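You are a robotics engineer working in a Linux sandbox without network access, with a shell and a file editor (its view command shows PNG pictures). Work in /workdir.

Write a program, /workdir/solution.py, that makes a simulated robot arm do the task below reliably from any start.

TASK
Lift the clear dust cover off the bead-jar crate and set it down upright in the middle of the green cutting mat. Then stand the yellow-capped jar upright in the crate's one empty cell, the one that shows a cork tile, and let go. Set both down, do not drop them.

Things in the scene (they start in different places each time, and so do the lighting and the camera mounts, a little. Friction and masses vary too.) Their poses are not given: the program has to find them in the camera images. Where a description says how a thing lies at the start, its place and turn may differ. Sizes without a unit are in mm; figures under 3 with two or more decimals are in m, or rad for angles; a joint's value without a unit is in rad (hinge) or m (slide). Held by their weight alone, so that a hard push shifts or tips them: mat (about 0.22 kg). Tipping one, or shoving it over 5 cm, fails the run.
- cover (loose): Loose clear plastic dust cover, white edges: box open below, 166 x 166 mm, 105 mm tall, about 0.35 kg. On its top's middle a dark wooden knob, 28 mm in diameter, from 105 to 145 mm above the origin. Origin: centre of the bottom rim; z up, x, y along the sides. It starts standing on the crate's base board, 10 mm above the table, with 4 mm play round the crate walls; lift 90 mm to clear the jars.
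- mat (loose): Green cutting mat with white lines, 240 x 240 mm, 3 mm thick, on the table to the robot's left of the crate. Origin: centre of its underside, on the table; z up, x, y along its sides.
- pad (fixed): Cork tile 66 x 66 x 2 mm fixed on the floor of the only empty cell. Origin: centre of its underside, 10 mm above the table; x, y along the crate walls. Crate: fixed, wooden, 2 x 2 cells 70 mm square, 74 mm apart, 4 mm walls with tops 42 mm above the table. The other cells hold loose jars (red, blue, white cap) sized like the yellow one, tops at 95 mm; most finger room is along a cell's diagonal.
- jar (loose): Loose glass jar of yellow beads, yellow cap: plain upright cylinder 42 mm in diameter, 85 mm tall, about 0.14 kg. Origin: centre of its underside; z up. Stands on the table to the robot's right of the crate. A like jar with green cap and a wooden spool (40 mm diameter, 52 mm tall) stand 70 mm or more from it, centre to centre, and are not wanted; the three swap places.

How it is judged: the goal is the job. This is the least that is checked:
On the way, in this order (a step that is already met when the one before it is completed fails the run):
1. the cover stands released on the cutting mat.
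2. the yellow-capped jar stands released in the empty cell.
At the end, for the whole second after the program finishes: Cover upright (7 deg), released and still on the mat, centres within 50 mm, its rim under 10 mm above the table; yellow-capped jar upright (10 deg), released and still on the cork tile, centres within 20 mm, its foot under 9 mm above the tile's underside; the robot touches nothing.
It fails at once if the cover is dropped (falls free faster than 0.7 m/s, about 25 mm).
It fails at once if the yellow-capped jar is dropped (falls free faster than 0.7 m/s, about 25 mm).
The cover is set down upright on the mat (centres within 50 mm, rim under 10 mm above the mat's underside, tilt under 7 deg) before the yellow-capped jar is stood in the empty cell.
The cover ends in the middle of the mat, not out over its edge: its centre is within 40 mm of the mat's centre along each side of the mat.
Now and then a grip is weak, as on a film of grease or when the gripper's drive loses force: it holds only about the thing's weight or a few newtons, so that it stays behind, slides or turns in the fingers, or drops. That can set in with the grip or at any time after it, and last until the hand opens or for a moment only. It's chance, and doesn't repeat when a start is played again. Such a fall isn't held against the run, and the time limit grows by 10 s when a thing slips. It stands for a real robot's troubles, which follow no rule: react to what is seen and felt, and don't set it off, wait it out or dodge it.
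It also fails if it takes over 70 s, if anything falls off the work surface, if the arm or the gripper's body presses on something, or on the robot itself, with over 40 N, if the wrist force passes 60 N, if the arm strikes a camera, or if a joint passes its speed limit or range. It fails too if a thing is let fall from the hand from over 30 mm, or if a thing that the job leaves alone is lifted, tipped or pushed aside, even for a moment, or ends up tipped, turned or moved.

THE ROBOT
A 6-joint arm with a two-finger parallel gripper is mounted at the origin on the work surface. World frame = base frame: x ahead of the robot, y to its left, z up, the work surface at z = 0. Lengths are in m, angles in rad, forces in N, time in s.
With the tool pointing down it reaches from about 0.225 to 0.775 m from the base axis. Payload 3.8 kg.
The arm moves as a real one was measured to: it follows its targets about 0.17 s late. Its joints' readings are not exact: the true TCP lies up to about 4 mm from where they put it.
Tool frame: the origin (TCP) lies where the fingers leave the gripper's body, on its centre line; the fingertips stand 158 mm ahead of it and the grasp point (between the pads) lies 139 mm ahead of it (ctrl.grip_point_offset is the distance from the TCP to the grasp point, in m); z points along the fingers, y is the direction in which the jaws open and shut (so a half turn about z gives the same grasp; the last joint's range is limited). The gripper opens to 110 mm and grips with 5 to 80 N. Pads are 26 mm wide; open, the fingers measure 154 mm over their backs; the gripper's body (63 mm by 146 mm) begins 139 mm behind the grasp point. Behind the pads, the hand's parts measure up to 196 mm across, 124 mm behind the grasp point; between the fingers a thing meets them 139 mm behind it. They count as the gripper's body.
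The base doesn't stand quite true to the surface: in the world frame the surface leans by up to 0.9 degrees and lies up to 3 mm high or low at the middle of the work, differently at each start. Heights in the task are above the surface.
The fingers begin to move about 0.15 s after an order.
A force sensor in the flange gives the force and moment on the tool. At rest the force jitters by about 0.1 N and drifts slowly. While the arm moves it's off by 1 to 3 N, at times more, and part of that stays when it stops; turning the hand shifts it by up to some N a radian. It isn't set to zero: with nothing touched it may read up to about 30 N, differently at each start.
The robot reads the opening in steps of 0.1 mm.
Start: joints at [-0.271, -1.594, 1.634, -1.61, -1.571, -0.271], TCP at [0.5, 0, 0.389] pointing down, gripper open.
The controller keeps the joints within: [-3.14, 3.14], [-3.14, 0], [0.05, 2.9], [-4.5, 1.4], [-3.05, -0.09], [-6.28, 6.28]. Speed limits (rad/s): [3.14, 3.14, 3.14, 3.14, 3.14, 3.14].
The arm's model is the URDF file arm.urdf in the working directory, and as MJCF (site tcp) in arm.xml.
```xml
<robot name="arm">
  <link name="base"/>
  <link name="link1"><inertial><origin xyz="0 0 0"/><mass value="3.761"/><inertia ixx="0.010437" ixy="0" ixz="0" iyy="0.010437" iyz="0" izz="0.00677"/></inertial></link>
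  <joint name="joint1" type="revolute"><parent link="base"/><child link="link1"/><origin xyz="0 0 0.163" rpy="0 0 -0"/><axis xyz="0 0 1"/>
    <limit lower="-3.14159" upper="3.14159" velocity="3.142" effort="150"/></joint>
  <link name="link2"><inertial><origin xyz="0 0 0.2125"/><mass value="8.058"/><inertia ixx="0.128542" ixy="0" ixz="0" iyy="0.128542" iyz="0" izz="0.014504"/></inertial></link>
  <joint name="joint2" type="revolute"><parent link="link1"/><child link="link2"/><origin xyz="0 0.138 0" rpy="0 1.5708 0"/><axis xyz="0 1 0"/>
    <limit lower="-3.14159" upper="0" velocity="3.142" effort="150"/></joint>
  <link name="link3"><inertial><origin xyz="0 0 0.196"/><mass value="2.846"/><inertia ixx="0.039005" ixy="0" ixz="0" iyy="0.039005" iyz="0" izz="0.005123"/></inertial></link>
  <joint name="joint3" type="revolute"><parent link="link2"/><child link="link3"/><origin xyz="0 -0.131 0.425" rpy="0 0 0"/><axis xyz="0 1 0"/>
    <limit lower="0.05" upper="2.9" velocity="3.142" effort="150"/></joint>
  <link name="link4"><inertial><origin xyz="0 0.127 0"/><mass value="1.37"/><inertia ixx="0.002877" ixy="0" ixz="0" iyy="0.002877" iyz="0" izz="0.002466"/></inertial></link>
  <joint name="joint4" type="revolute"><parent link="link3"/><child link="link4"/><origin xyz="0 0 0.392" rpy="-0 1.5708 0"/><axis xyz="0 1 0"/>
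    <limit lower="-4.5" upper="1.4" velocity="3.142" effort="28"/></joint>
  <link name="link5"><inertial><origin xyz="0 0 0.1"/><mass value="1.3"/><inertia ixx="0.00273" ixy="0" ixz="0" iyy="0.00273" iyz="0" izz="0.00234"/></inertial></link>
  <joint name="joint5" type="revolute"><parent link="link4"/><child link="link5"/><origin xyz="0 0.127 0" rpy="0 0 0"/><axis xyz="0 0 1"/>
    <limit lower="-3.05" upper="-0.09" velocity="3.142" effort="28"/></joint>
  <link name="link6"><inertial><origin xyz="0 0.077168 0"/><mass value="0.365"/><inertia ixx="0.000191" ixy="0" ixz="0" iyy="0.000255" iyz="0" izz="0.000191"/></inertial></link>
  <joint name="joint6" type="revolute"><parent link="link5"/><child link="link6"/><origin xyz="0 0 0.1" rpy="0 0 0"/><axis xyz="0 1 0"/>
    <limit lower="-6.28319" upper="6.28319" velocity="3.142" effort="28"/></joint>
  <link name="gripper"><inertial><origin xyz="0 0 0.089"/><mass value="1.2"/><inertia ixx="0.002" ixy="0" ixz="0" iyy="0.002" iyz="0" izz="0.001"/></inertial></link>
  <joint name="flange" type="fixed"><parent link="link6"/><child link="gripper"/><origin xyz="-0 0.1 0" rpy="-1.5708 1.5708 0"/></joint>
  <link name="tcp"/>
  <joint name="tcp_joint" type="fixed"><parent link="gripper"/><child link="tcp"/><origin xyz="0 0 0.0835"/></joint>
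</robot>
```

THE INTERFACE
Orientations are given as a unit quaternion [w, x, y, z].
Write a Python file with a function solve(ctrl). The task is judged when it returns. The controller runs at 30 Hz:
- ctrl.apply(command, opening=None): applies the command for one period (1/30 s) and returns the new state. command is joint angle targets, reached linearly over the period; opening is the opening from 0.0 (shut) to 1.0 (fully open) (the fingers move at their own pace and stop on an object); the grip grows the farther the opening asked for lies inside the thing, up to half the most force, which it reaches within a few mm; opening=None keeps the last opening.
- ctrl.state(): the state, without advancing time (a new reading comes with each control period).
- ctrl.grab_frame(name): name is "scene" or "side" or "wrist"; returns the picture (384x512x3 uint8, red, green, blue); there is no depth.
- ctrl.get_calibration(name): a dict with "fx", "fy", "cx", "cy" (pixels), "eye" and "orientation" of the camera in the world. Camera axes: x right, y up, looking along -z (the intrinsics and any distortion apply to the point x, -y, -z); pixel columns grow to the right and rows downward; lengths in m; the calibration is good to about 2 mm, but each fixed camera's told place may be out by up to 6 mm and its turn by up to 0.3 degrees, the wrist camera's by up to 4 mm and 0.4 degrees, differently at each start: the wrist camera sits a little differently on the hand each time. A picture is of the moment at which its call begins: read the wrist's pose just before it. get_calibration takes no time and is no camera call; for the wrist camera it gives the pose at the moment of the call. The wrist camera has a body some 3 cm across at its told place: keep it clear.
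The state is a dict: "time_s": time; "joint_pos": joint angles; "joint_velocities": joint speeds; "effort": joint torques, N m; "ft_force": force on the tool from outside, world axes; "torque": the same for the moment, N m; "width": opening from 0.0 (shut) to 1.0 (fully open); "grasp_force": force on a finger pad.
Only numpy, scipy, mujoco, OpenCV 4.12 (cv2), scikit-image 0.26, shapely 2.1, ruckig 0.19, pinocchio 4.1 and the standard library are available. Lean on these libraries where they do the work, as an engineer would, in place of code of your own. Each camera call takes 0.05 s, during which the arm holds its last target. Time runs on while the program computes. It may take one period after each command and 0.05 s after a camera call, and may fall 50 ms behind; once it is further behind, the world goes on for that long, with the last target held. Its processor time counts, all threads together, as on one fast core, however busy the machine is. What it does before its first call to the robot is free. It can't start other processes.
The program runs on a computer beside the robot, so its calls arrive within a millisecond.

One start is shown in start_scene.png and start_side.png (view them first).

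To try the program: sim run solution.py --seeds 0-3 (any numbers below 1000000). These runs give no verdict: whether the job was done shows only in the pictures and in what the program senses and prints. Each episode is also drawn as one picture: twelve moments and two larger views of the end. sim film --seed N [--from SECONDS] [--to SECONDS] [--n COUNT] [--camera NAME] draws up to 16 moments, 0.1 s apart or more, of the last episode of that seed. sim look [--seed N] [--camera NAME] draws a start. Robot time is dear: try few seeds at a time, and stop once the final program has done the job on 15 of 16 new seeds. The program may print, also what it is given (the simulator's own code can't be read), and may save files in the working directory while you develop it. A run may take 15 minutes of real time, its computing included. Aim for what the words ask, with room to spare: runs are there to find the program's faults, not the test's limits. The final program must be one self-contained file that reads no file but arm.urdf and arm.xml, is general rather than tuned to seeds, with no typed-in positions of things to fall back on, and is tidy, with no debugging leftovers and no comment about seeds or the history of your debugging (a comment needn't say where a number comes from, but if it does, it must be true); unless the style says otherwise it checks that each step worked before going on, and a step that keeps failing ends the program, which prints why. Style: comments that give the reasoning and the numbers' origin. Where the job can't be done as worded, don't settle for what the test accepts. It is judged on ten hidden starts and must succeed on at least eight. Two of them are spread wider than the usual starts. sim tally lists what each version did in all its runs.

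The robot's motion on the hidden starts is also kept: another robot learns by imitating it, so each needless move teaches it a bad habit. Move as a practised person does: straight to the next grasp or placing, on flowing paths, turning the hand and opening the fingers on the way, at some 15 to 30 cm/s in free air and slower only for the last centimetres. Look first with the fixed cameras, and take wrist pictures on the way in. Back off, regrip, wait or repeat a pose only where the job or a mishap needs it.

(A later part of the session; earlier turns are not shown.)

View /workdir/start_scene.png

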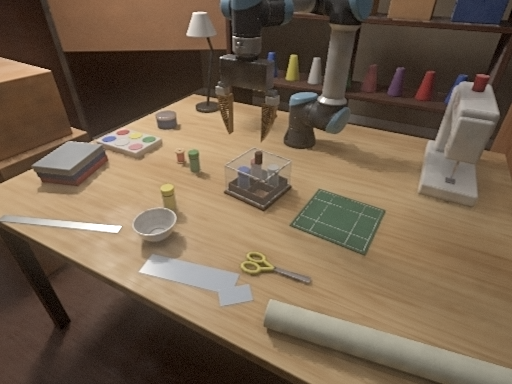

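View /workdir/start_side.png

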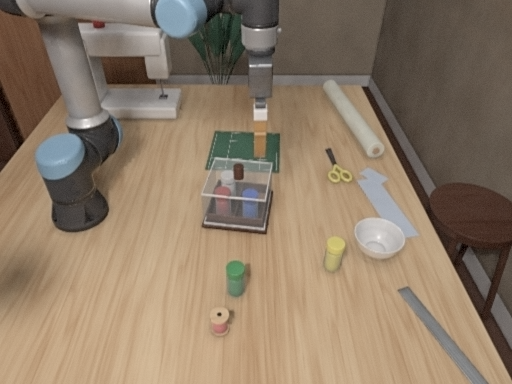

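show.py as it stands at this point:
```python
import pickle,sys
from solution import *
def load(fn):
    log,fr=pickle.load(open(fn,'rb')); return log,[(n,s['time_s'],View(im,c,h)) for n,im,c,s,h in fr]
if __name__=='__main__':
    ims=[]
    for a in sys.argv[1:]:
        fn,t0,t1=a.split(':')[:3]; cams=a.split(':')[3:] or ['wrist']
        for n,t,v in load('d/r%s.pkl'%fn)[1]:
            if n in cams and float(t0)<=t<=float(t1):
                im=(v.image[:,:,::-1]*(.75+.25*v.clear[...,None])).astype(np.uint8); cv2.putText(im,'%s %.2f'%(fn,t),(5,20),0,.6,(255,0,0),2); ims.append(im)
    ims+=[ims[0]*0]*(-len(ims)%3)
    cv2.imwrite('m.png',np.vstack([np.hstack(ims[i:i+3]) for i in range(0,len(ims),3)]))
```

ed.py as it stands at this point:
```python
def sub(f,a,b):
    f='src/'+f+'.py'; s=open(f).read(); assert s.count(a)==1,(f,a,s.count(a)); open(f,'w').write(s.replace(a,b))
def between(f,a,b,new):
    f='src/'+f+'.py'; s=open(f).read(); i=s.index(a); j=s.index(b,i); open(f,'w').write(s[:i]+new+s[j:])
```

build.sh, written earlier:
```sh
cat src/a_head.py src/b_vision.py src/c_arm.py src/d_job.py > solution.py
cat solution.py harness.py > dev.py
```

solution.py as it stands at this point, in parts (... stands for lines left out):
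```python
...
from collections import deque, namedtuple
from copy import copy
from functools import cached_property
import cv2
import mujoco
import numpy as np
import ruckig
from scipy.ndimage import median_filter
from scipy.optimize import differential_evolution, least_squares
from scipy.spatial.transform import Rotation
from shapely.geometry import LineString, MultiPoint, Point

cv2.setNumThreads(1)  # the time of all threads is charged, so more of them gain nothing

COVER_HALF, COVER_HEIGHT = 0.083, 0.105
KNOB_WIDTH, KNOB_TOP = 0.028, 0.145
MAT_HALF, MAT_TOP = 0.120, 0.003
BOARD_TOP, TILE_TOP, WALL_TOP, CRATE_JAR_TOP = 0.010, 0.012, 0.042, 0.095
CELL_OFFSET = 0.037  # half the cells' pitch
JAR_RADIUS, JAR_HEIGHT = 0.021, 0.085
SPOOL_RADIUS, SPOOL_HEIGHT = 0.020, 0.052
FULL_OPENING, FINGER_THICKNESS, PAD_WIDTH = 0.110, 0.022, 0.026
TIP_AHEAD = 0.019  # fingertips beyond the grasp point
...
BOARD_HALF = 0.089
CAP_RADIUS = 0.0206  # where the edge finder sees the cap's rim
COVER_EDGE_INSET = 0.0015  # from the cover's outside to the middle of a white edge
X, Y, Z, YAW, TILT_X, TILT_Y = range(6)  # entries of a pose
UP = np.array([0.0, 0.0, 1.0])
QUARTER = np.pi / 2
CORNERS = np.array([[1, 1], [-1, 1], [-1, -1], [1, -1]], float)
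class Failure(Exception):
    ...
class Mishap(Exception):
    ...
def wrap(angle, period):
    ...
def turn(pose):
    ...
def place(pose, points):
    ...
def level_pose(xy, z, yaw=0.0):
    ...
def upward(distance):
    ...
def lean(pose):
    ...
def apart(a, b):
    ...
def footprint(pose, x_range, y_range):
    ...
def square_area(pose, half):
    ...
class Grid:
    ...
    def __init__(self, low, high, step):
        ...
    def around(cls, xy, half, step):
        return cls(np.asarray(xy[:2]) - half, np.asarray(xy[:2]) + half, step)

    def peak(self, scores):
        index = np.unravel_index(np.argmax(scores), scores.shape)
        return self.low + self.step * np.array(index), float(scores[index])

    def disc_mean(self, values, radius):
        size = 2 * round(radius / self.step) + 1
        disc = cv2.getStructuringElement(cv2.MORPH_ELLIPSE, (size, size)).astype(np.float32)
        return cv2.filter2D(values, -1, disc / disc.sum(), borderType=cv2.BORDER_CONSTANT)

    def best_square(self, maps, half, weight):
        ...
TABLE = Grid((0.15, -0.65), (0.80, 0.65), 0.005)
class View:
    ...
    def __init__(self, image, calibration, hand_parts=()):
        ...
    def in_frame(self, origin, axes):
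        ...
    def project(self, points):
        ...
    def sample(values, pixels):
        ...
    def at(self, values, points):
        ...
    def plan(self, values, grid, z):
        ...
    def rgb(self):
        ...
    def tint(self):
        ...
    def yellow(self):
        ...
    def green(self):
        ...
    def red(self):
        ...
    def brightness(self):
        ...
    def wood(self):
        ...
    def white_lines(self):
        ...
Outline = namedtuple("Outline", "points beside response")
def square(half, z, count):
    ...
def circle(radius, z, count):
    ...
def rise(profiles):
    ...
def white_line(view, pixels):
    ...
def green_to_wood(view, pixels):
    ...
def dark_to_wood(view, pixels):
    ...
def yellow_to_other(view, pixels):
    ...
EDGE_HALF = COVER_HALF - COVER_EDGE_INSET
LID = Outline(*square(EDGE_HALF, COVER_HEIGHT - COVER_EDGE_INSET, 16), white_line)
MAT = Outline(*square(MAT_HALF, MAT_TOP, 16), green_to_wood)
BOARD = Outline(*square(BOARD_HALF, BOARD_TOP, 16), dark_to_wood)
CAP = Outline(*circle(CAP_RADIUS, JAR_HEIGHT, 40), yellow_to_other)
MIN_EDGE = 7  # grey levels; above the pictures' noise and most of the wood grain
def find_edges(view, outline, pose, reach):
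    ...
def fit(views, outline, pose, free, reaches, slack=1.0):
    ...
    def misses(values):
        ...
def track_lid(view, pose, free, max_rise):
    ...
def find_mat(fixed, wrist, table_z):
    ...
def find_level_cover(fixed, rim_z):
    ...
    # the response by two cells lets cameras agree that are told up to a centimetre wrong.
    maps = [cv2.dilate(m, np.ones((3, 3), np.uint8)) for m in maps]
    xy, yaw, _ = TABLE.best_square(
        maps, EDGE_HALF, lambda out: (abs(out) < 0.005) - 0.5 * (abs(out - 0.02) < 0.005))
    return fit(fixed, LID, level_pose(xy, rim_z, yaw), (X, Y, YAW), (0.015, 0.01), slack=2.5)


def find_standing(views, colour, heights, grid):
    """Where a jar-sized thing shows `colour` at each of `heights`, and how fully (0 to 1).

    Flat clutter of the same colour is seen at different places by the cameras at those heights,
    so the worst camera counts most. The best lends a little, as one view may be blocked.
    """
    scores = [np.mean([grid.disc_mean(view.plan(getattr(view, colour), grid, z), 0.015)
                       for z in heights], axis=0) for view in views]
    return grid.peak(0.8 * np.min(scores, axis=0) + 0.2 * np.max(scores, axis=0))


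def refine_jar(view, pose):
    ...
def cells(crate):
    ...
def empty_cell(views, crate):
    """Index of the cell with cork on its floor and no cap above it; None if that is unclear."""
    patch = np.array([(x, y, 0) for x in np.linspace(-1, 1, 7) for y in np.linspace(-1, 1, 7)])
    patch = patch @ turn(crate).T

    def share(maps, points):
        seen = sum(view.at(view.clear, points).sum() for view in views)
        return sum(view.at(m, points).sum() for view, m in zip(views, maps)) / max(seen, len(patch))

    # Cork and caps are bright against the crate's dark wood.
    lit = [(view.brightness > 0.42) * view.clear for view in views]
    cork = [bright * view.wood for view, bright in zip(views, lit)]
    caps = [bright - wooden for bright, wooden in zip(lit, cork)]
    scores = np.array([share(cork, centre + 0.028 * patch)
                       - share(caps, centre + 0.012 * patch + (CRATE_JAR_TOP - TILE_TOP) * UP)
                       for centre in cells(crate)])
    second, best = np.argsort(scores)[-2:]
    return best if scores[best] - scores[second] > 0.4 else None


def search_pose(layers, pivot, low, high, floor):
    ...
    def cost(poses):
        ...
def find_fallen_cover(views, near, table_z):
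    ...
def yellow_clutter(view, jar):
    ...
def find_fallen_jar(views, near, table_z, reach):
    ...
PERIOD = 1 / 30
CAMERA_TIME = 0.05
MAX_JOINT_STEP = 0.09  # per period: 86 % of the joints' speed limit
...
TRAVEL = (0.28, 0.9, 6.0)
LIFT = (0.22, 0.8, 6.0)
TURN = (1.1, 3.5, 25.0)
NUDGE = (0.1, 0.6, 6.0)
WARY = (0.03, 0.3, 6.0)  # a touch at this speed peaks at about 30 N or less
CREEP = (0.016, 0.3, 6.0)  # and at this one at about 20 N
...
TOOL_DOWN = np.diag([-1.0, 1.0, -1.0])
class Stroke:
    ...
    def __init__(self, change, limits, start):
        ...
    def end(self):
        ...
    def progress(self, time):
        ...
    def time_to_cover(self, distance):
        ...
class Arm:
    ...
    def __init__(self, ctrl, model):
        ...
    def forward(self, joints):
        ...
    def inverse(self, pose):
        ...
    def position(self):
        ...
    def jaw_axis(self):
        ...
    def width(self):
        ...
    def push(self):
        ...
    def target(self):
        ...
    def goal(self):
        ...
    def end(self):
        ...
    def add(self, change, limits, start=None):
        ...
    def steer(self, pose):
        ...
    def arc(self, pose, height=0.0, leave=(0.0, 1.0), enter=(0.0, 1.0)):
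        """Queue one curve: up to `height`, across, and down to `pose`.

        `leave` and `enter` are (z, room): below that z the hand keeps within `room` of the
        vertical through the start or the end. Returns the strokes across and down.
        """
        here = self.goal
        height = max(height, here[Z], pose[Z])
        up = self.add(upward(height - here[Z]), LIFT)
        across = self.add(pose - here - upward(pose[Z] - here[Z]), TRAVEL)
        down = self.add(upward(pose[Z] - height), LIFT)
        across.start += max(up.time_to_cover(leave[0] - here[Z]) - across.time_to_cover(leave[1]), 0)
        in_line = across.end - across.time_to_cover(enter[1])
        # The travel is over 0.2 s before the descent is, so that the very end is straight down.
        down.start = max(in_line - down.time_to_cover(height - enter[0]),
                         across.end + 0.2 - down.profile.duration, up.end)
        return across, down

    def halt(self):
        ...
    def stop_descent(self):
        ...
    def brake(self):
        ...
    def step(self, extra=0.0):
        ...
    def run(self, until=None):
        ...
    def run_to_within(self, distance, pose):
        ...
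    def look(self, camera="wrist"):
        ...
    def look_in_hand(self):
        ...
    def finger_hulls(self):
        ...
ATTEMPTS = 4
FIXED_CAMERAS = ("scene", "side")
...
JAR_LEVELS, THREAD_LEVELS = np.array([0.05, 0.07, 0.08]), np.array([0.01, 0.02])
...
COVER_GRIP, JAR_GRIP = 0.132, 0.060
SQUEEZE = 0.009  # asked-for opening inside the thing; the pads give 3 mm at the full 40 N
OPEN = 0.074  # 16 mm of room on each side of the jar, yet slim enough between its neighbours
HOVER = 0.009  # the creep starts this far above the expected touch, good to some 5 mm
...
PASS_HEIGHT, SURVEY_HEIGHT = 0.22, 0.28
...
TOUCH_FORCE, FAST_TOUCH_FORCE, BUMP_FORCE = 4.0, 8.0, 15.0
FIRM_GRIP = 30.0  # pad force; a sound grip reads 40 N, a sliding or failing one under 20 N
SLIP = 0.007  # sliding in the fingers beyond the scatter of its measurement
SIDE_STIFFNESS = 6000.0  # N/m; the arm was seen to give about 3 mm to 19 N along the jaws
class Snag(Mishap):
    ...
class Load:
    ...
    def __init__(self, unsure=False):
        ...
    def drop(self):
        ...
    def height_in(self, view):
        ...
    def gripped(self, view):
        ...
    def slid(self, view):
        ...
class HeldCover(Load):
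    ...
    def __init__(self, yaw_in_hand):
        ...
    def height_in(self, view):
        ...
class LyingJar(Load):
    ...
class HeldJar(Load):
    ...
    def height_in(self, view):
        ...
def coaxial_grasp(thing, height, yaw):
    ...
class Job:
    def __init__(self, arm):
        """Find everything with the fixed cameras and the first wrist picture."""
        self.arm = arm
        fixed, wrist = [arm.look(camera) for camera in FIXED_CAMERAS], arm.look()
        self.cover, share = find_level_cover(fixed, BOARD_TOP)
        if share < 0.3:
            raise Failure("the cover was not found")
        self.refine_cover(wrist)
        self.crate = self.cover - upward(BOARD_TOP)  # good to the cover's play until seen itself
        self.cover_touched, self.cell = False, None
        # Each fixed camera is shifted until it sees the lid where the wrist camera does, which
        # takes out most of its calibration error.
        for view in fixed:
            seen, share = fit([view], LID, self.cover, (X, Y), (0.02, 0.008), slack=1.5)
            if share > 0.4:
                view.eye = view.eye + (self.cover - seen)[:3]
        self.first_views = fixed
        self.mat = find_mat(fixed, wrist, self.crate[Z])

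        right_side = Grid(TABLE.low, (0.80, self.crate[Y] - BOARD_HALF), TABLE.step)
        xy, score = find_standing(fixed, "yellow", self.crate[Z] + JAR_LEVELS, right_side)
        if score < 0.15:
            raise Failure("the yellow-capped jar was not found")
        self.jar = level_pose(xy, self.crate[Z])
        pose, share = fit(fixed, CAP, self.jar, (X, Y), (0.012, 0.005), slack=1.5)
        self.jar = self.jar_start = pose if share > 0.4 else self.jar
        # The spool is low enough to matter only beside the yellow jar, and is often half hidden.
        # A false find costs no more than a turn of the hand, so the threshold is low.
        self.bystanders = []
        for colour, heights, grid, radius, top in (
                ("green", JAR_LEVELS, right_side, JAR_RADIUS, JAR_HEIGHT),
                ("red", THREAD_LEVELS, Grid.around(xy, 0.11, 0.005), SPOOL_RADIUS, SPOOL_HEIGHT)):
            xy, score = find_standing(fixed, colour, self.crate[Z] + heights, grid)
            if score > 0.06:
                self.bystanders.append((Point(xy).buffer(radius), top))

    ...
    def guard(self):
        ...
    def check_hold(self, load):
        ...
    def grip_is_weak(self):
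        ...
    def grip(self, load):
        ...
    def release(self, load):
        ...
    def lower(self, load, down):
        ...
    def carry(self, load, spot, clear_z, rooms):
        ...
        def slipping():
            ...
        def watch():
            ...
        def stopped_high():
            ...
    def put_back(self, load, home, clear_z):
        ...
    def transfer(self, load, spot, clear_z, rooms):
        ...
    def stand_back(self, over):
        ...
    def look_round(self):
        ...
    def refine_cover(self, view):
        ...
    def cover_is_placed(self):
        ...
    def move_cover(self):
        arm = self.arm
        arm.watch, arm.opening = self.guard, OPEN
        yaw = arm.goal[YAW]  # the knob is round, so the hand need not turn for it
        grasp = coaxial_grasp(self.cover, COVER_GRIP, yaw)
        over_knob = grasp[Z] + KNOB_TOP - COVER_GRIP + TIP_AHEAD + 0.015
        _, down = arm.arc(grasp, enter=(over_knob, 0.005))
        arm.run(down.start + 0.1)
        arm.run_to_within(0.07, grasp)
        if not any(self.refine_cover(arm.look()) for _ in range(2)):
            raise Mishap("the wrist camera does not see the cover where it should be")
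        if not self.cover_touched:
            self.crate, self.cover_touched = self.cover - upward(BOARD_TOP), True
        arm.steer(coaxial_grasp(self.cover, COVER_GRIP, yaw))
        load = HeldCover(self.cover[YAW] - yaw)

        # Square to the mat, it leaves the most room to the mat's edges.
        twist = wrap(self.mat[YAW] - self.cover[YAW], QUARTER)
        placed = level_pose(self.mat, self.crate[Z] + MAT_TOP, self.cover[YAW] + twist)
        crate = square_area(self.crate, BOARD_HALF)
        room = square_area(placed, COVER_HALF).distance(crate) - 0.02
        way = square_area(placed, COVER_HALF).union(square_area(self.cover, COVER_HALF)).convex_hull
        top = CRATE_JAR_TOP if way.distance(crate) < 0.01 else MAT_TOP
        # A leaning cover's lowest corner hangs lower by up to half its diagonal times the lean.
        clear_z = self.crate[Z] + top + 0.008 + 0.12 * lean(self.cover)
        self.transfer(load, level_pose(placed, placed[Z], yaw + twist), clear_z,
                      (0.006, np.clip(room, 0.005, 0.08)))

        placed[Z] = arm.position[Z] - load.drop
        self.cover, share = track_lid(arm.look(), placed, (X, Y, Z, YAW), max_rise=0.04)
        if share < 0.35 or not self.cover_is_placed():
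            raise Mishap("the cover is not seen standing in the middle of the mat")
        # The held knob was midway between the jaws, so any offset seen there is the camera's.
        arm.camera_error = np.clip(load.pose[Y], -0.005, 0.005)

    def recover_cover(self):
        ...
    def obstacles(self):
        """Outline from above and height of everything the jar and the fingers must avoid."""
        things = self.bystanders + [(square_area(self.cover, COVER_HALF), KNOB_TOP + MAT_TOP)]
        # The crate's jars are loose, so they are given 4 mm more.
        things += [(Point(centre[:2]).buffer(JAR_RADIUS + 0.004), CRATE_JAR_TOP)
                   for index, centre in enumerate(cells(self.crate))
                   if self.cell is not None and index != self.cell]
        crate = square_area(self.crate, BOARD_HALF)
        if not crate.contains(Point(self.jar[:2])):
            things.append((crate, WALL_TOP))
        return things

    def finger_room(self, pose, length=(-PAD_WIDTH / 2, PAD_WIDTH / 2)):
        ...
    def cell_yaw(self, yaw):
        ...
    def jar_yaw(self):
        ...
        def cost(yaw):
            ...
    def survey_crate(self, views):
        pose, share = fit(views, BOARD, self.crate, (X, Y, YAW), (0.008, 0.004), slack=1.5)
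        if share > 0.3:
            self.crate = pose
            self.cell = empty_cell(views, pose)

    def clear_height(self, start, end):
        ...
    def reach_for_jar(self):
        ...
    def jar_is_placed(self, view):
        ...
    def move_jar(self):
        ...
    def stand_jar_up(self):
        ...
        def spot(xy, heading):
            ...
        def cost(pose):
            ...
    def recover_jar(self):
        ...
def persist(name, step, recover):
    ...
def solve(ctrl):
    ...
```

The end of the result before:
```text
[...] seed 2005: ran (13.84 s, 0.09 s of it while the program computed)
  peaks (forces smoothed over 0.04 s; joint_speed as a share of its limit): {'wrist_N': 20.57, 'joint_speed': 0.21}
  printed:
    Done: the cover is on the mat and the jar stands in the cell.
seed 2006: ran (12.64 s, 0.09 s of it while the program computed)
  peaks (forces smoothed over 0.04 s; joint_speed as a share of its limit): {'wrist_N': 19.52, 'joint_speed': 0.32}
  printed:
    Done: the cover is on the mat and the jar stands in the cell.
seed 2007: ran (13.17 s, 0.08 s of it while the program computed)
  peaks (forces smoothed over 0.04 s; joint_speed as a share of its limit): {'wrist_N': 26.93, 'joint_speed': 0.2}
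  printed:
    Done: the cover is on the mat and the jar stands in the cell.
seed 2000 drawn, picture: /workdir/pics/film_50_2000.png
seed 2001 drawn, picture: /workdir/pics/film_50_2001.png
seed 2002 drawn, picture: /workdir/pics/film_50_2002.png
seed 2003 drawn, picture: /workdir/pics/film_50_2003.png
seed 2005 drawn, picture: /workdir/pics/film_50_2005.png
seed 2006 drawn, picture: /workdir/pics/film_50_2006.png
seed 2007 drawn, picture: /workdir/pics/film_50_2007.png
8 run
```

```bash
cd /workdir; sim run dev.py --seeds 2004 | tail -4; f=$(ls -t d/r*.pkl | head -1); k=$(basename $f .pkl); python show.py ${k#r}:0:1:scene:side:wrist; cat > t9.py <<'E'
from show import *
import glob,sys
np.set_printoptions(precision=3,suppress=True,linewidth=170)
def starts():
    for fn in sorted(glob.glob('d/r*.pkl')): yield fn,[f[2] for f in load(fn)[1][:3]]
if __name__=='__main__':
  for fn,F in starts():
    c,s=find_level_cover(F[:2],.01); c2,s2=track_lid(F[2],c,(0,1,2,3),.012)
    xy,sc=find_standing(F[:2],'yellow',JAR_LEVELS,TABLE)
    print(fn,c[:4],round(s,2),c2[:4],round(s2,2),xy,round(sc,2))
E
python t9.py
```

View /workdir/m.png

```text
    Stopped: the yellow-capped jar was not found.
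      gauges [] Fy at grip []
       d/r127224.pkl
1 run
d/r126145.pkl [ 0.544 -0.027  0.01  -0.111] 0.77 [ 0.545 -0.016  0.012 -0.114] 0.92 [ 0.5   -0.445] 0.89
d/r126407.pkl [0.589 0.017 0.01  0.134] 0.9 [0.591 0.019 0.013 0.143] 1.0 [ 0.47 -0.22] 0.97
d/r126871.pkl [0.48  0.075 0.01  0.061] 0.59 [0.483 0.077 0.009 0.071] 0.83 [ 0.385 -0.255] 0.91
d/r127224.pkl [ 0.604 -0.142  0.01   0.012] 0.87 [ 0.604 -0.136  0.009  0.032] 1.0 [ 0.435 -0.115] 0.8
d/r127469.pkl [0.455 0.024 0.01  0.093] 0.7 [0.453 0.028 0.015 0.106] 0.86 [ 0.355 -0.355] 0.97
d/r128102.pkl [ 0.428  0.049  0.01  -0.169] 0.71 [ 0.435  0.049  0.01  -0.173] 0.8 [ 0.615 -0.3  ] 0.76
d/r128241.pkl [ 0.581 -0.09   0.01   0.018] 0.59 [ 0.583 -0.086  0.014  0.033] 1.0 [ 0.505 -0.405] 0.94
d/r128275.pkl [ 0.526 -0.081  0.01  -0.126] 0.84 [ 0.524 -0.073  0.01  -0.125] 0.84 [ 0.55  -0.325] 0.96
d/r128353.pkl [ 0.485 -0.029  0.01  -0.08 ] 0.73 [ 0.482 -0.034  0.016 -0.055] 0.83 [ 0.44  -0.365] 0.95
d/r128542.pkl [ 0.465 -0.124  0.01  -0.044] 0.53 [ 0.464 -0.117  0.012 -0.019] 0.77 [ 0.565 -0.34 ] 0.98
d/r129199.pkl [ 0.611  0.01   0.01  -0.166] 0.95 [ 0.604  0.008  0.009 -0.169] 0.94 [ 0.385 -0.435] 0.89
d/r129614.pkl [ 0.556 -0.066  0.01  -0.046] 0.82 [ 0.556 -0.06   0.012 -0.039] 0.91 [ 0.605 -0.255] 0.98
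d/r129663.pkl [ 0.504  0.102  0.01  -0.122] 0.8 [ 0.508  0.107  0.009 -0.119] 0.83 [ 0.58  -0.185] 0.91
d/r129803.pkl [0.545 0.07  0.01  0.204] 0.82 [0.547 0.077 0.008 0.21 ] 0.91 [ 0.46  -0.455] 0.95
d/r130390.pkl [0.512 0.066 0.01  0.028] 0.78 [0.511 0.075 0.005 0.037] 0.84 [ 0.52  -0.325] 0.97
d/r130650.pkl [ 0.466  0.008  0.01  -0.042] 0.88 [ 0.47   0.01   0.012 -0.023] 0.78 [ 0.625 -0.195] 0.98
d/r131091.pkl [ 0.473 -0.032  0.01   0.166] 0.82 [ 0.473 -0.025  0.011  0.172] 0.83 [ 0.5  -0.38] 0.97
```

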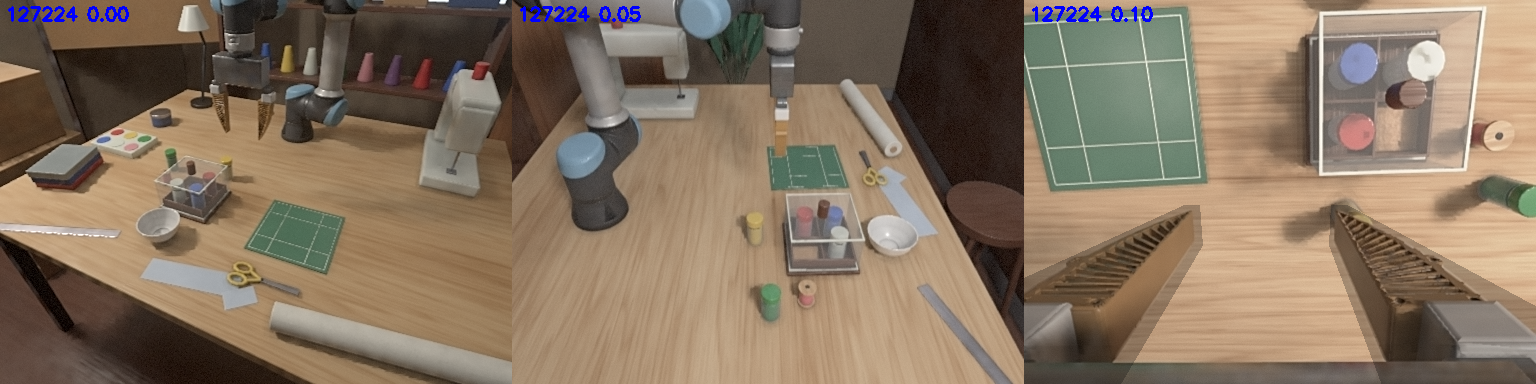

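```bash
cd /workdir; python - <<'E'
from ed import *
j='d_job'; v='b_vision'
sub(v,'''    def disc_mean(''','''    def outside(self, area):
        """True for the samples that lie outside a shapely area."""
        x, y = np.indices(self.shape) * self.step + self.low[:, None, None]
        return ~contains_xy(area, x, y)

    def disc_mean(''')
sub('a_head','from shapely.geometry import LineString, MultiPoint, Point','from shapely import LineString, MultiPoint, Point, contains_xy')
sub(v,'heights, grid):','heights, grid, keep_out):')
sub(v,'''    return grid.peak(0.8 * np.min(scores, axis=0) + 0.2 * np.max(scores, axis=0))''','''    score = 0.8 * np.min(scores, axis=0) + 0.2 * np.max(scores, axis=0)
    return grid.peak(score * grid.outside(keep_out))''')
sub(j,'''        right_side = Grid(TABLE.low, (0.80, self.crate[Y] - BOARD_HALF), TABLE.step)
''','''        taken = square_area(self.crate, BOARD_HALF) | square_area(self.mat, MAT_HALF + 0.015)
''')
sub(j,'JAR_LEVELS, right_side)','JAR_LEVELS, TABLE, taken)')
sub(j,'JAR_LEVELS, right_side, JAR','JAR_LEVELS, TABLE, JAR')
sub(j,'heights, grid)\n','heights, grid, taken)\n')
between(j,'        crate = square_area(self.crate, BOARD_HALF)\n        room','        # A leaning cover','''        others = unary_union([square_area(self.crate, BOARD_HALF),
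                              Point(self.jar[:2]).buffer(JAR_RADIUS)]
                             + [shape for shape, _ in self.bystanders])
        landing = square_area(placed, COVER_HALF)
        room = landing.distance(others) - 0.02
        way = (landing | square_area(self.cover, COVER_HALF)).convex_hull
        top = CRATE_JAR_TOP if way.distance(others) < 0.01 else MAT_TOP
''')
sub('a_head','Point, contains_xy','Point, contains_xy, unary_union')
sub(j,'''            self.crate = pose
            self.cell = empty_cell(views, pose)
''','''            self.crate = pose
        self.cell = empty_cell(views, self.crate)
''')
E
sh build.sh; cat > t10.py <<'E'
from t9 import *
import solution as S
for fn in sorted(glob.glob('d/r*.pkl')):
    fr=load(fn)[1]; F=[f[2] for f in fr[:3]]
    class A:
        it=iter(F)
        def look(s,*a): return next(s.it)
    J=Job(A()); taken=square_area(J.crate,BOARD_HALF)|square_area(J.mat,.135)
    out=[]
    for col in('yellow','green'):
        xy,s=find_standing(F[:2],col,JAR_LEVELS,TABLE,taken); xy2,s2=find_standing(F[:2],col,JAR_LEVELS,TABLE,taken|Point(xy).buffer(.06)); out+=[xy,round(s,2),round(s2,2)]
    o=np.argsort; sc=[]
    np.argsort=lambda x:(sc.append(x),o(x))[1]
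    e=[empty_cell([f[2] for f in fr[2:5]],J.crate)]
    np.argsort=o
    print(fn[2:9],*out,len(J.bystanders),e,sc[0], empty_cell([f[2] for f in fr if 5.5<f[1]<7.2 and f[0]=='wrist'][:2],J.crate) if len(fr)>9 and any(5.5<f[1]<7.2 for f in fr) else '')
E
python t10.py; sed -n 616p solution.py; awk 'length>100{print FILENAME": "FNR}' solution.py
```

```text
r126145 [ 0.505 -0.435] 0.88 0.17 [ 0.615 -0.23 ] 0.96 0.2 1 [np.int64(1)] [-1.     0.427 -0.918 -1.   ] 1
r126407 [ 0.47 -0.22] 0.97 0.18 [ 0.56 -0.27] 0.98 0.19 1 [np.int64(2)] [-0.941 -0.954 -0.488 -1.   ] None
r126871 [ 0.385 -0.255] 0.97 0.19 [ 0.54  -0.325] 0.97 0.2 2 [np.int64(1)] [-1.     0.011 -1.    -1.   ] 1
r127224 [ 0.435 -0.11 ] 0.82 0.16 [ 0.475 -0.335] 0.96 0.2 2 [np.int64(2)] [-1.    -1.    -0.419 -1.   ] 
r127469 [ 0.355 -0.355] 0.98 0.19 [ 0.485 -0.255] 0.95 0.22 1 [np.int64(2)] [-1.    -0.746 -0.297 -1.   ] 2
r128102 [ 0.62  -0.295] 0.69 0.18 [ 0.455 -0.365] 0.68 0.2 1 [np.int64(3)] [-0.998 -0.702 -1.    -0.056] 3
r128241 [ 0.51 -0.4 ] 0.95 0.18 [ 0.395 -0.405] 0.95 0.2 2 [np.int64(0)] [ 0.508 -1.    -0.923 -0.994] 0
r128275 [ 0.55 -0.32] 0.94 0.17 [ 0.425 -0.34 ] 0.99 0.2 2 [None] [-1.    -1.    -0.735 -1.   ] 2
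r128353 [ 0.435 -0.36 ] 0.97 0.18 [ 0.485 -0.235] 1.0 0.2 1 [np.int64(0)] [ 0.468 -0.96  -0.311 -1.   ] 0
r128542 [ 0.565 -0.335] 0.97 0.18 [ 0.605 -0.235] 0.97 0.26 2 [np.int64(1)] [-0.817 -0.273 -0.805 -1.   ] 0
r129199 [ 0.38 -0.44] 0.89 0.18 [ 0.41  -0.255] 0.95 0.2 1 [None] [-0.945 -0.909 -1.    -1.   ] 1
r129614 [ 0.6  -0.25] 0.96 0.18 [ 0.43 -0.22] 0.91 0.2 1 [np.int64(2)] [-1.    -0.992 -0.155 -1.   ] 2
r129663 [ 0.59 -0.18] 0.94 0.17 [ 0.45 -0.36] 0.93 0.2 2 [np.int64(2)] [-1.    -0.744 -0.325 -1.   ] 2
r129803 [ 0.46 -0.45] 0.97 0.18 [ 0.595 -0.255] 0.99 0.2 1 [np.int64(3)] [-0.982 -0.769 -1.     0.238] 3
r130390 [ 0.52 -0.32] 0.94 0.19 [ 0.44 -0.33] 0.95 0.2 2 [np.int64(3)] [-1.    -0.75  -1.     0.465] 3
r130650 [ 0.63 -0.19] 0.99 0.22 [ 0.465 -0.36 ] 0.96 0.2 1 [np.int64(2)] [-1.    -0.941 -0.411 -1.   ] 2
r131091 [ 0.5   -0.375] 0.98 0.18 [ 0.435 -0.265] 1.0 0.2 2 [None] [-0.441 -0.936 -0.674 -1.   ] 0
        """
solution.py: 622
```

```bash
cd /workdir; python - <<'E'
from ed import *
sub('d_job','if score < 0.15:','if score < 0.25:  # the jar scores 0.7 or more, flat yellow clutter about 0.2')
sub('b_vision','return best if scores[best] - scores[second] > 0.4 else None','return best if scores[best] > max(0.3, scores[second] + 0.4) else None')
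sub('c_arm','''        across.start += max(up.time_to_cover(leave[0] - here[Z]) - across.time_to_cover(leave[1]), 0)
''','''        risen = up.time_to_cover(leave[0] - here[Z])
        across.start += max(risen - across.time_to_cover(leave[1]), 0)
''')
E
sh build.sh; sim run solution.py --seeds 2004,3000-3007
```

```text
seed 2004: ran (12.42 s, 0.07 s of it while the program computed)
  peaks (forces smoothed over 0.04 s; joint_speed as a share of its limit): {'wrist_N': 14.44, 'joint_speed': 0.22}
  printed:
    Done: the cover is on the mat and the jar stands in the cell.
seed 3000: ran (14.58 s, 0.1 s of it while the program computed)
  peaks (forces smoothed over 0.04 s; joint_speed as a share of its limit): {'wrist_N': 18.6, 'joint_speed': 0.23}
  printed:
    Done: the cover is on the mat and the jar stands in the cell.
seed 3001: ran (13.57 s, 0.15 s of it while the program computed)
  peaks (forces smoothed over 0.04 s; joint_speed as a share of its limit): {'wrist_N': 21.3, 'joint_speed': 0.3}
  printed:
    Done: the cover is on the mat and the jar stands in the cell.
seed 3002: ran (13.61 s, 0.19 s of it while the program computed)
  peaks (forces smoothed over 0.04 s; joint_speed as a share of its limit): {'wrist_N': 14.15, 'joint_speed': 0.2}
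  printed:
    Done: the cover is on the mat and the jar stands in the cell.
seed 3003: ran (15.24 s, 0.09 s of it while the program computed)
  peaks (forces smoothed over 0.04 s; joint_speed as a share of its limit): {'wrist_N': 19.24, 'joint_speed': 0.23}
  printed:
    Done: the cover is on the mat and the jar stands in the cell.
seed 3004: ran (16.44 s, 0.06 s of it while the program computed)
  peaks (forces smoothed over 0.04 s; joint_speed as a share of its limit): {'wrist_N': 17.28, 'joint_speed': 0.25}
  printed:
    Putting the jar back: the jar is slipping.
    Done: the cover is on the mat and the jar stands in the cell.
seed 3005: ran (12.97 s, 0.09 s of it while the program computed)
  peaks (forces smoothed over 0.04 s; joint_speed as a share of its limit): {'wrist_N': 12.44, 'joint_speed': 0.32}
  printed:
    Done: the cover is on the mat and the jar stands in the cell.
seed 3006: ran (13.81 s, 0.09 s of it while the program computed)
  peaks (forces smoothed over 0.04 s; joint_speed as a share of its limit): {'wrist_N': 15.8, 'joint_speed': 0.36}
  printed:
    Done: the cover is on the mat and the jar stands in the cell.
seed 3007: ran (14.42 s, 0.11 s of it while the program computed)
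  peaks (forces smoothed over 0.04 s; joint_speed as a share of its limit): {'wrist_N': 14.03, 'joint_speed': 0.23}
  printed:
    Done: the cover is on the mat and the jar stands in the cell.
seed 2004 drawn, picture: /workdir/pics/film_60_2004.png
seed 3000 drawn, picture: /workdir/pics/film_60_3000.png
seed 3001 drawn, picture: /workdir/pics/film_60_3001.png
seed 3002 drawn, picture: /workdir/pics/film_60_3002.png
seed 3003 drawn, picture: /workdir/pics/film_60_3003.png
seed 3004 drawn, picture: /workdir/pics/film_60_3004.png
seed 3005 drawn, picture: /workdir/pics/film_60_3005.png
seed 3006 drawn, picture: /workdir/pics/film_60_3006.png
seed 3007 drawn, picture: /workdir/pics/film_60_3007.png
9 run
```

```bash
cd /workdir; sim run solution.py --seeds 3008-3015 | grep -v drawn; python - <<'E'
import cv2,glob,numpy as np
for n,r in enumerate((range(3000,3008),range(3008,3016))):
    ims=[]
    for s in r:
        im=cv2.imread(sorted(glob.glob('pics/film_*_%d.png'%s))[-1])[675:]; im=cv2.resize(im,None,fx=.75,fy=.75,interpolation=cv2.INTER_AREA); cv2.putText(im,str(s),(380,25),0,.8,(255,0,0),2); ims.append(im)
    cv2.imwrite('end%d.png'%n,np.vstack([np.hstack(ims[i:i+2]) for i in range(0,8,2)]))
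E
```

View /workdir/end0.png

View /workdir/end1.png

```text
seed 3008: ran (23.39 s, 0.33 s of it while the program computed)
  peaks (forces smoothed over 0.04 s; joint_speed as a share of its limit): {'wrist_N': 18.08, 'joint_speed': 0.26}
  printed:
    Putting the jar back: the jar is slipping.
    Putting the jar back: the jar is slipping.
    While moving the jar: it had to be put down.
    Done: the cover is on the mat and the jar stands in the cell.
seed 3009: ran (15.89 s, 0.11 s of it while the program computed)
  peaks (forces smoothed over 0.04 s; joint_speed as a share of its limit): {'wrist_N': 23.08, 'joint_speed': 0.21}
  printed:
    Done: the cover is on the mat and the jar stands in the cell.
seed 3010: ran (14.82 s, 0.11 s of it while the program computed)
  peaks (forces smoothed over 0.04 s; joint_speed as a share of its limit): {'wrist_N': 11.69, 'joint_speed': 0.22}
  printed:
    Done: the cover is on the mat and the jar stands in the cell.
seed 3011: ran (22.37 s, 0.36 s of it while the program computed)
  peaks (forces smoothed over 0.04 s; joint_speed as a share of its limit): {'wrist_N': 20.06, 'joint_speed': 0.22}
  printed:
    Putting the cover back: the cover is slipping.
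    Putting the cover back: the cover is slipping.
    While moving the cover: it had to be put down.
    Done: the cover is on the mat and the jar stands in the cell.
seed 3012: ran (14.25 s, 0.1 s of it while the program computed)
  peaks (forces smoothed over 0.04 s; joint_speed as a share of its limit): {'wrist_N': 14.49, 'joint_speed': 0.33}
  printed:
    Done: the cover is on the mat and the jar stands in the cell.
seed 3013: ran (13.14 s, 0.12 s of it while the program computed)
  peaks (forces smoothed over 0.04 s; joint_speed as a share of its limit): {'wrist_N': 18.66, 'joint_speed': 0.32}
  printed:
    Done: the cover is on the mat and the jar stands in the cell.
seed 3014: ran (14.82 s, 0.14 s of it while the program computed)
  peaks (forces smoothed over 0.04 s; joint_speed as a share of its limit): {'wrist_N': 21.2, 'joint_speed': 0.19}
  printed:
    Done: the cover is on the mat and the jar stands in the cell.
seed 3015: ran (17.53 s, 0.08 s of it while the program computed)
  peaks (forces smoothed over 0.04 s; joint_speed as a share of its limit): {'wrist_N': 12.65, 'joint_speed': 0.2}
  printed:
    Putting the cover back: the cover is slipping.
    Done: the cover is on the mat and the jar stands in the cell.
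8 run
```

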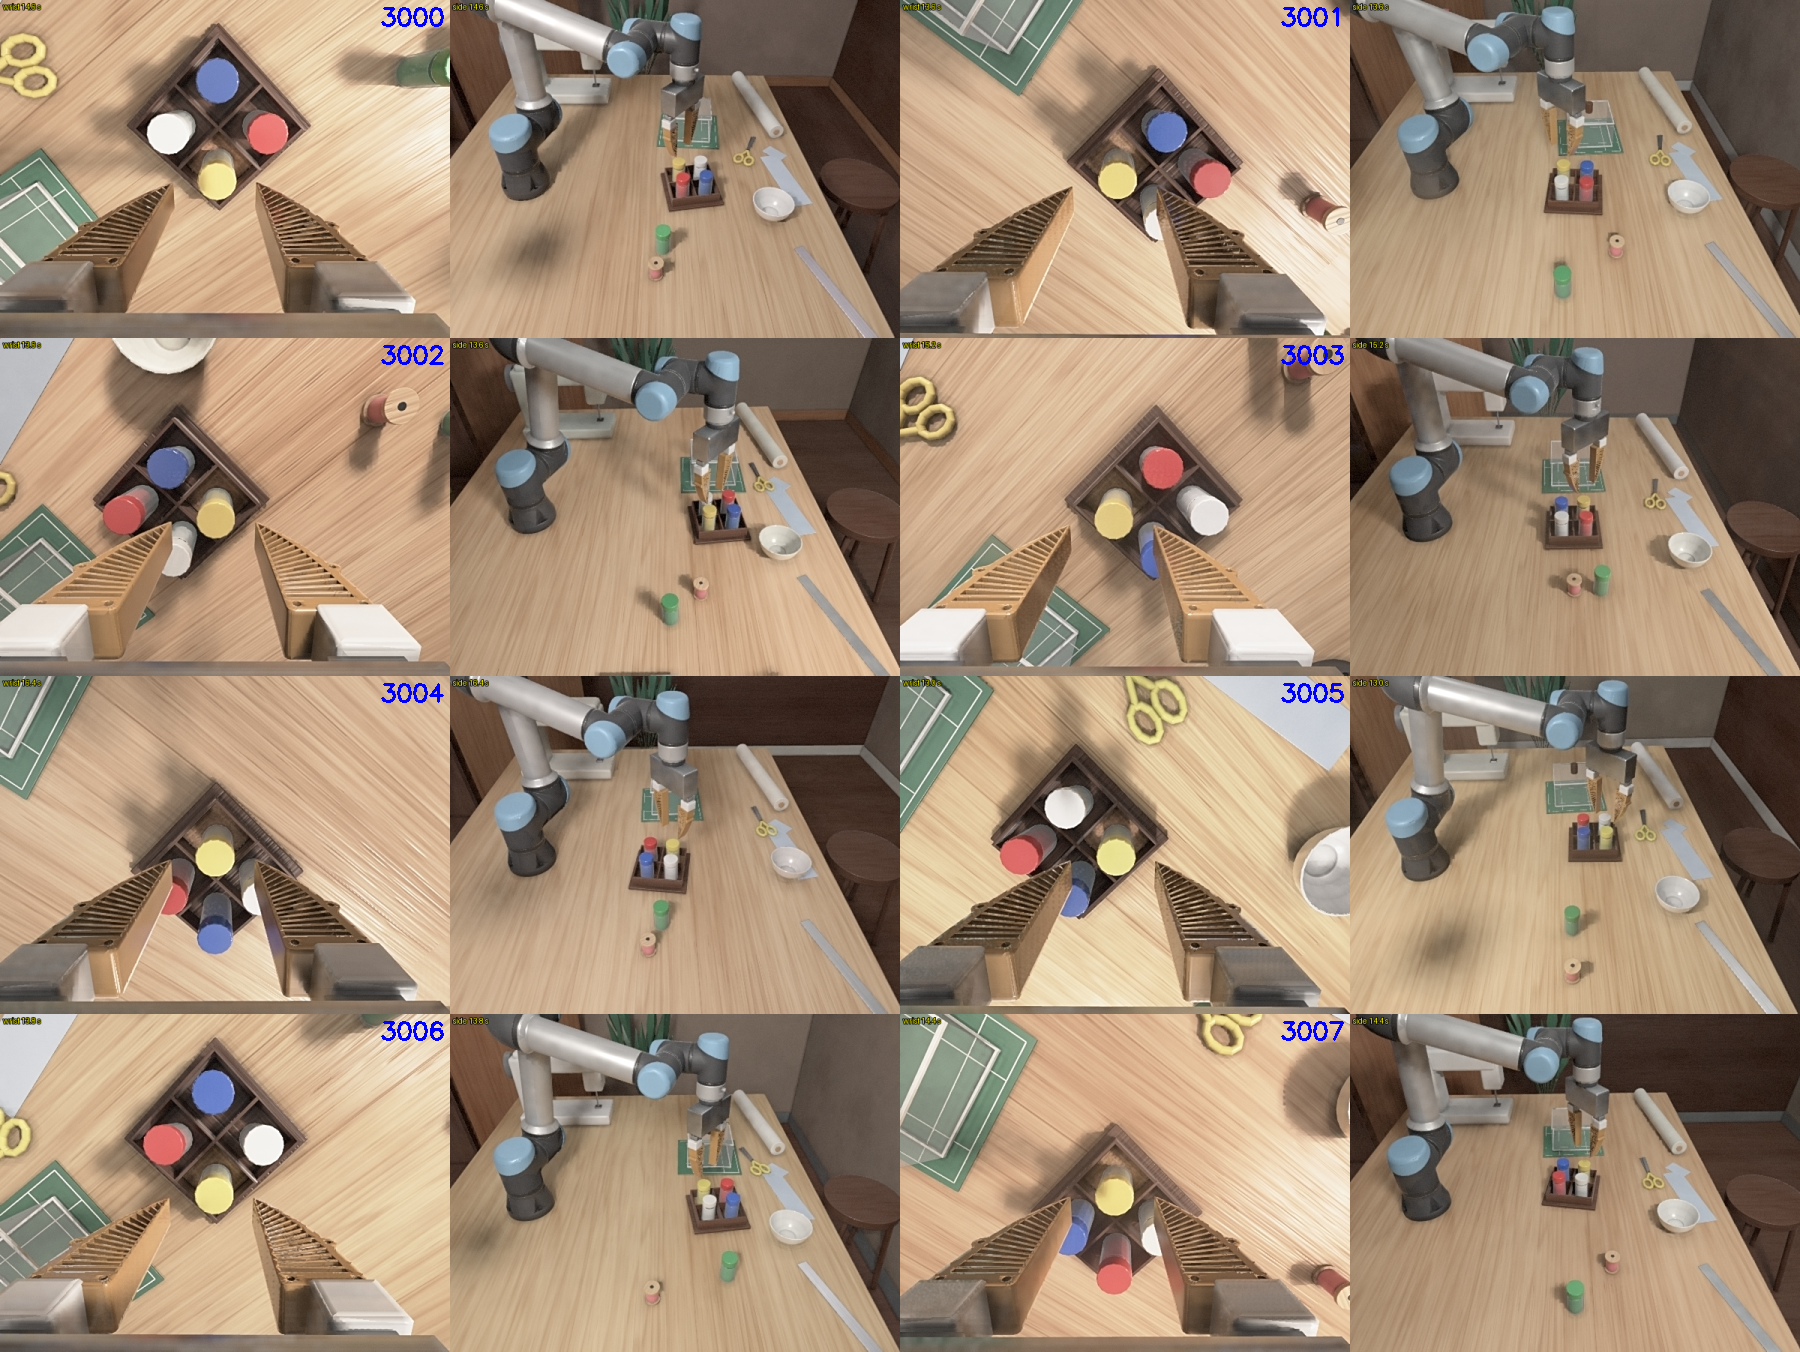

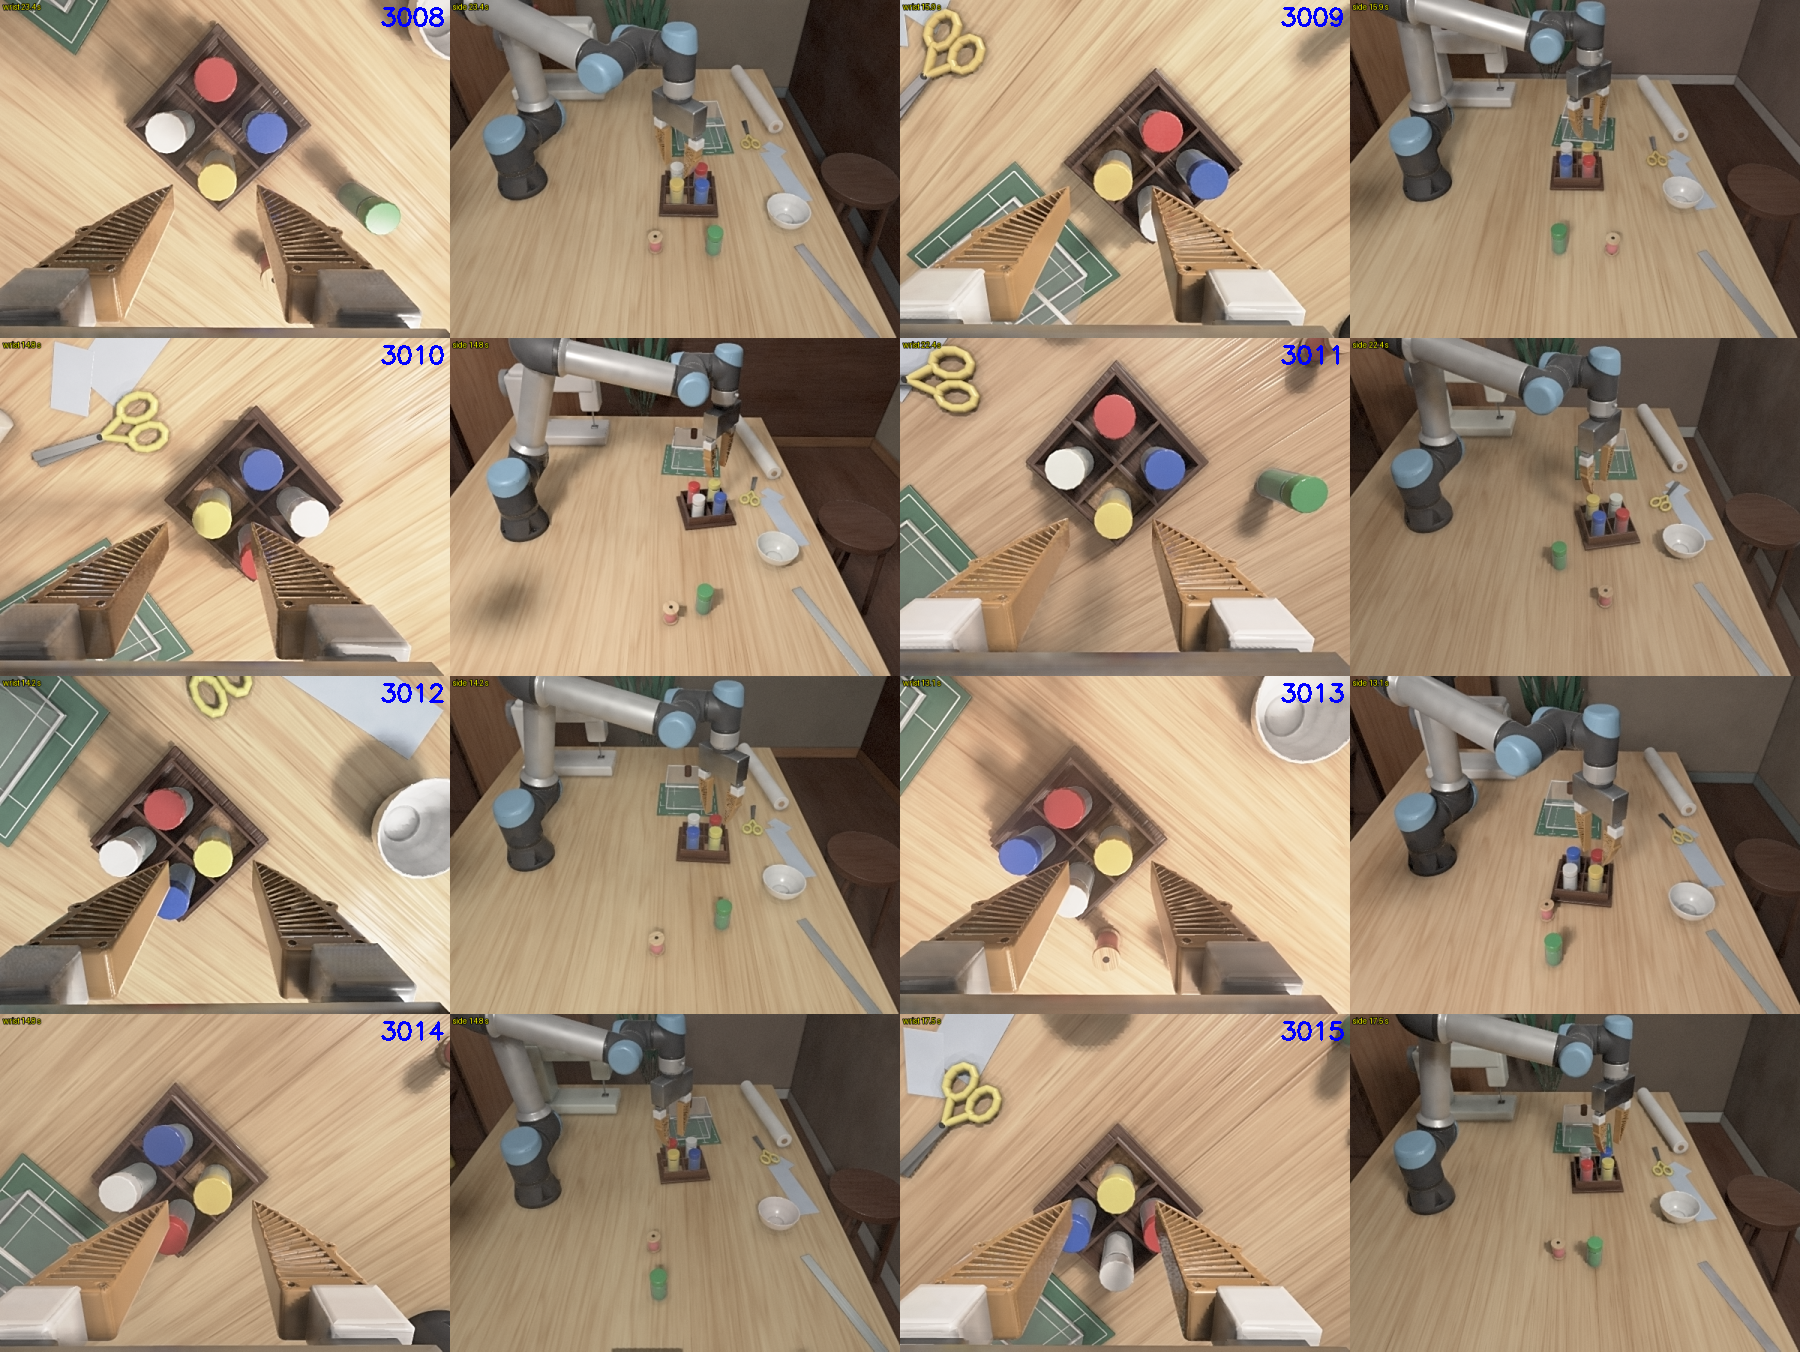

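```bash
cd /workdir; sim tally solution.py | tail -15; grep -n -i -E "seed|debug|pickle|open\(|TODO" solution.py; python - <<'E'
import ast,re
s=open('solution.py').read(); t=ast.parse(s)
names=[n.name for n in ast.walk(t) if isinstance(n,(ast.FunctionDef,ast.ClassDef))]+[x.id for n in t.body if isinstance(n,ast.Assign) for x in ast.walk(n.targets[0]) if isinstance(x,ast.Name)]+[a.asname or a.name for n in t.body if isinstance(n,(ast.Import,ast.ImportFrom)) for a in n.names]
print('unused:',[n for n in names if len(re.findall(r'\b%s\b'%n,s))<2])
E
mkdir -p devfiles; mv t*.py z*.p* m*.png col.py mont.py cap.py probe.py plot.py pl.png show.py ed.py dev.py harness.py build.sh end*.png src d devfiles/; ls
```

```text
version 1, cap.py: 8 runs, on seeds 0-7; peak wrist force 0 N, highest fall 0 mm, largest shift of a thing to be left alone 0 mm
version 2, probe.py: 2 runs, on seeds 0,7; peak wrist force 19 N, highest fall 0 mm, largest shift of a thing to be left alone 0 mm
version 3, dev.py: 4 runs, on seeds 0-3; peak wrist force 40 N, highest fall 0 mm, largest shift of a thing to be left alone 0 mm
version 4, dev.py: 4 runs, on seeds 0-3; peak wrist force 25 N, highest fall 90 mm, largest shift of a thing to be left alone 0 mm
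version 5, dev.py: 4 runs, on seeds 4-7; peak wrist force 37 N, highest fall 104 mm, largest shift of a thing to be left alone 7 mm
version 6, dev.py: 8 runs, on seeds 100-107; peak wrist force 55 N, highest fall 0 mm, largest shift of a thing to be left alone 0 mm
version 7, dev.py: 4 runs, on seeds 101-102,105-106; peak wrist force 22 N, highest fall 0 mm, largest shift of a thing to be left alone 0 mm
version 8, dev.py: 6 runs, on seeds 100-104,106; peak wrist force 62 N, highest fall 671 mm, largest shift of a thing to be left alone 8 mm
version 9, dev.py: 2 runs, on seeds 100,103; peak wrist force 25 N, highest fall 53 mm, largest shift of a thing to be left alone 7 mm
version 10, solution.py: 8 runs, on seeds 2000-2007; peak wrist force 27 N, highest fall 0 mm, largest shift of a thing to be left alone 0 mm
version 11, dev.py: 1 runs, on seeds 2004; peak wrist force 0 N, highest fall 0 mm, largest shift of a thing to be left alone 0 mm
version 12, solution.py as it stands: 17 runs, on seeds 2004,3000-3015; peak wrist force 23 N, highest fall 0 mm, largest shift of a thing to be left alone 0 mm
439:                                  polish=False, vectorized=True, updating="deferred", seed=0)
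unused: []
arm.urdf
arm.xml
devfiles
pics
solution.py
start_scene.png
start_side.png
```

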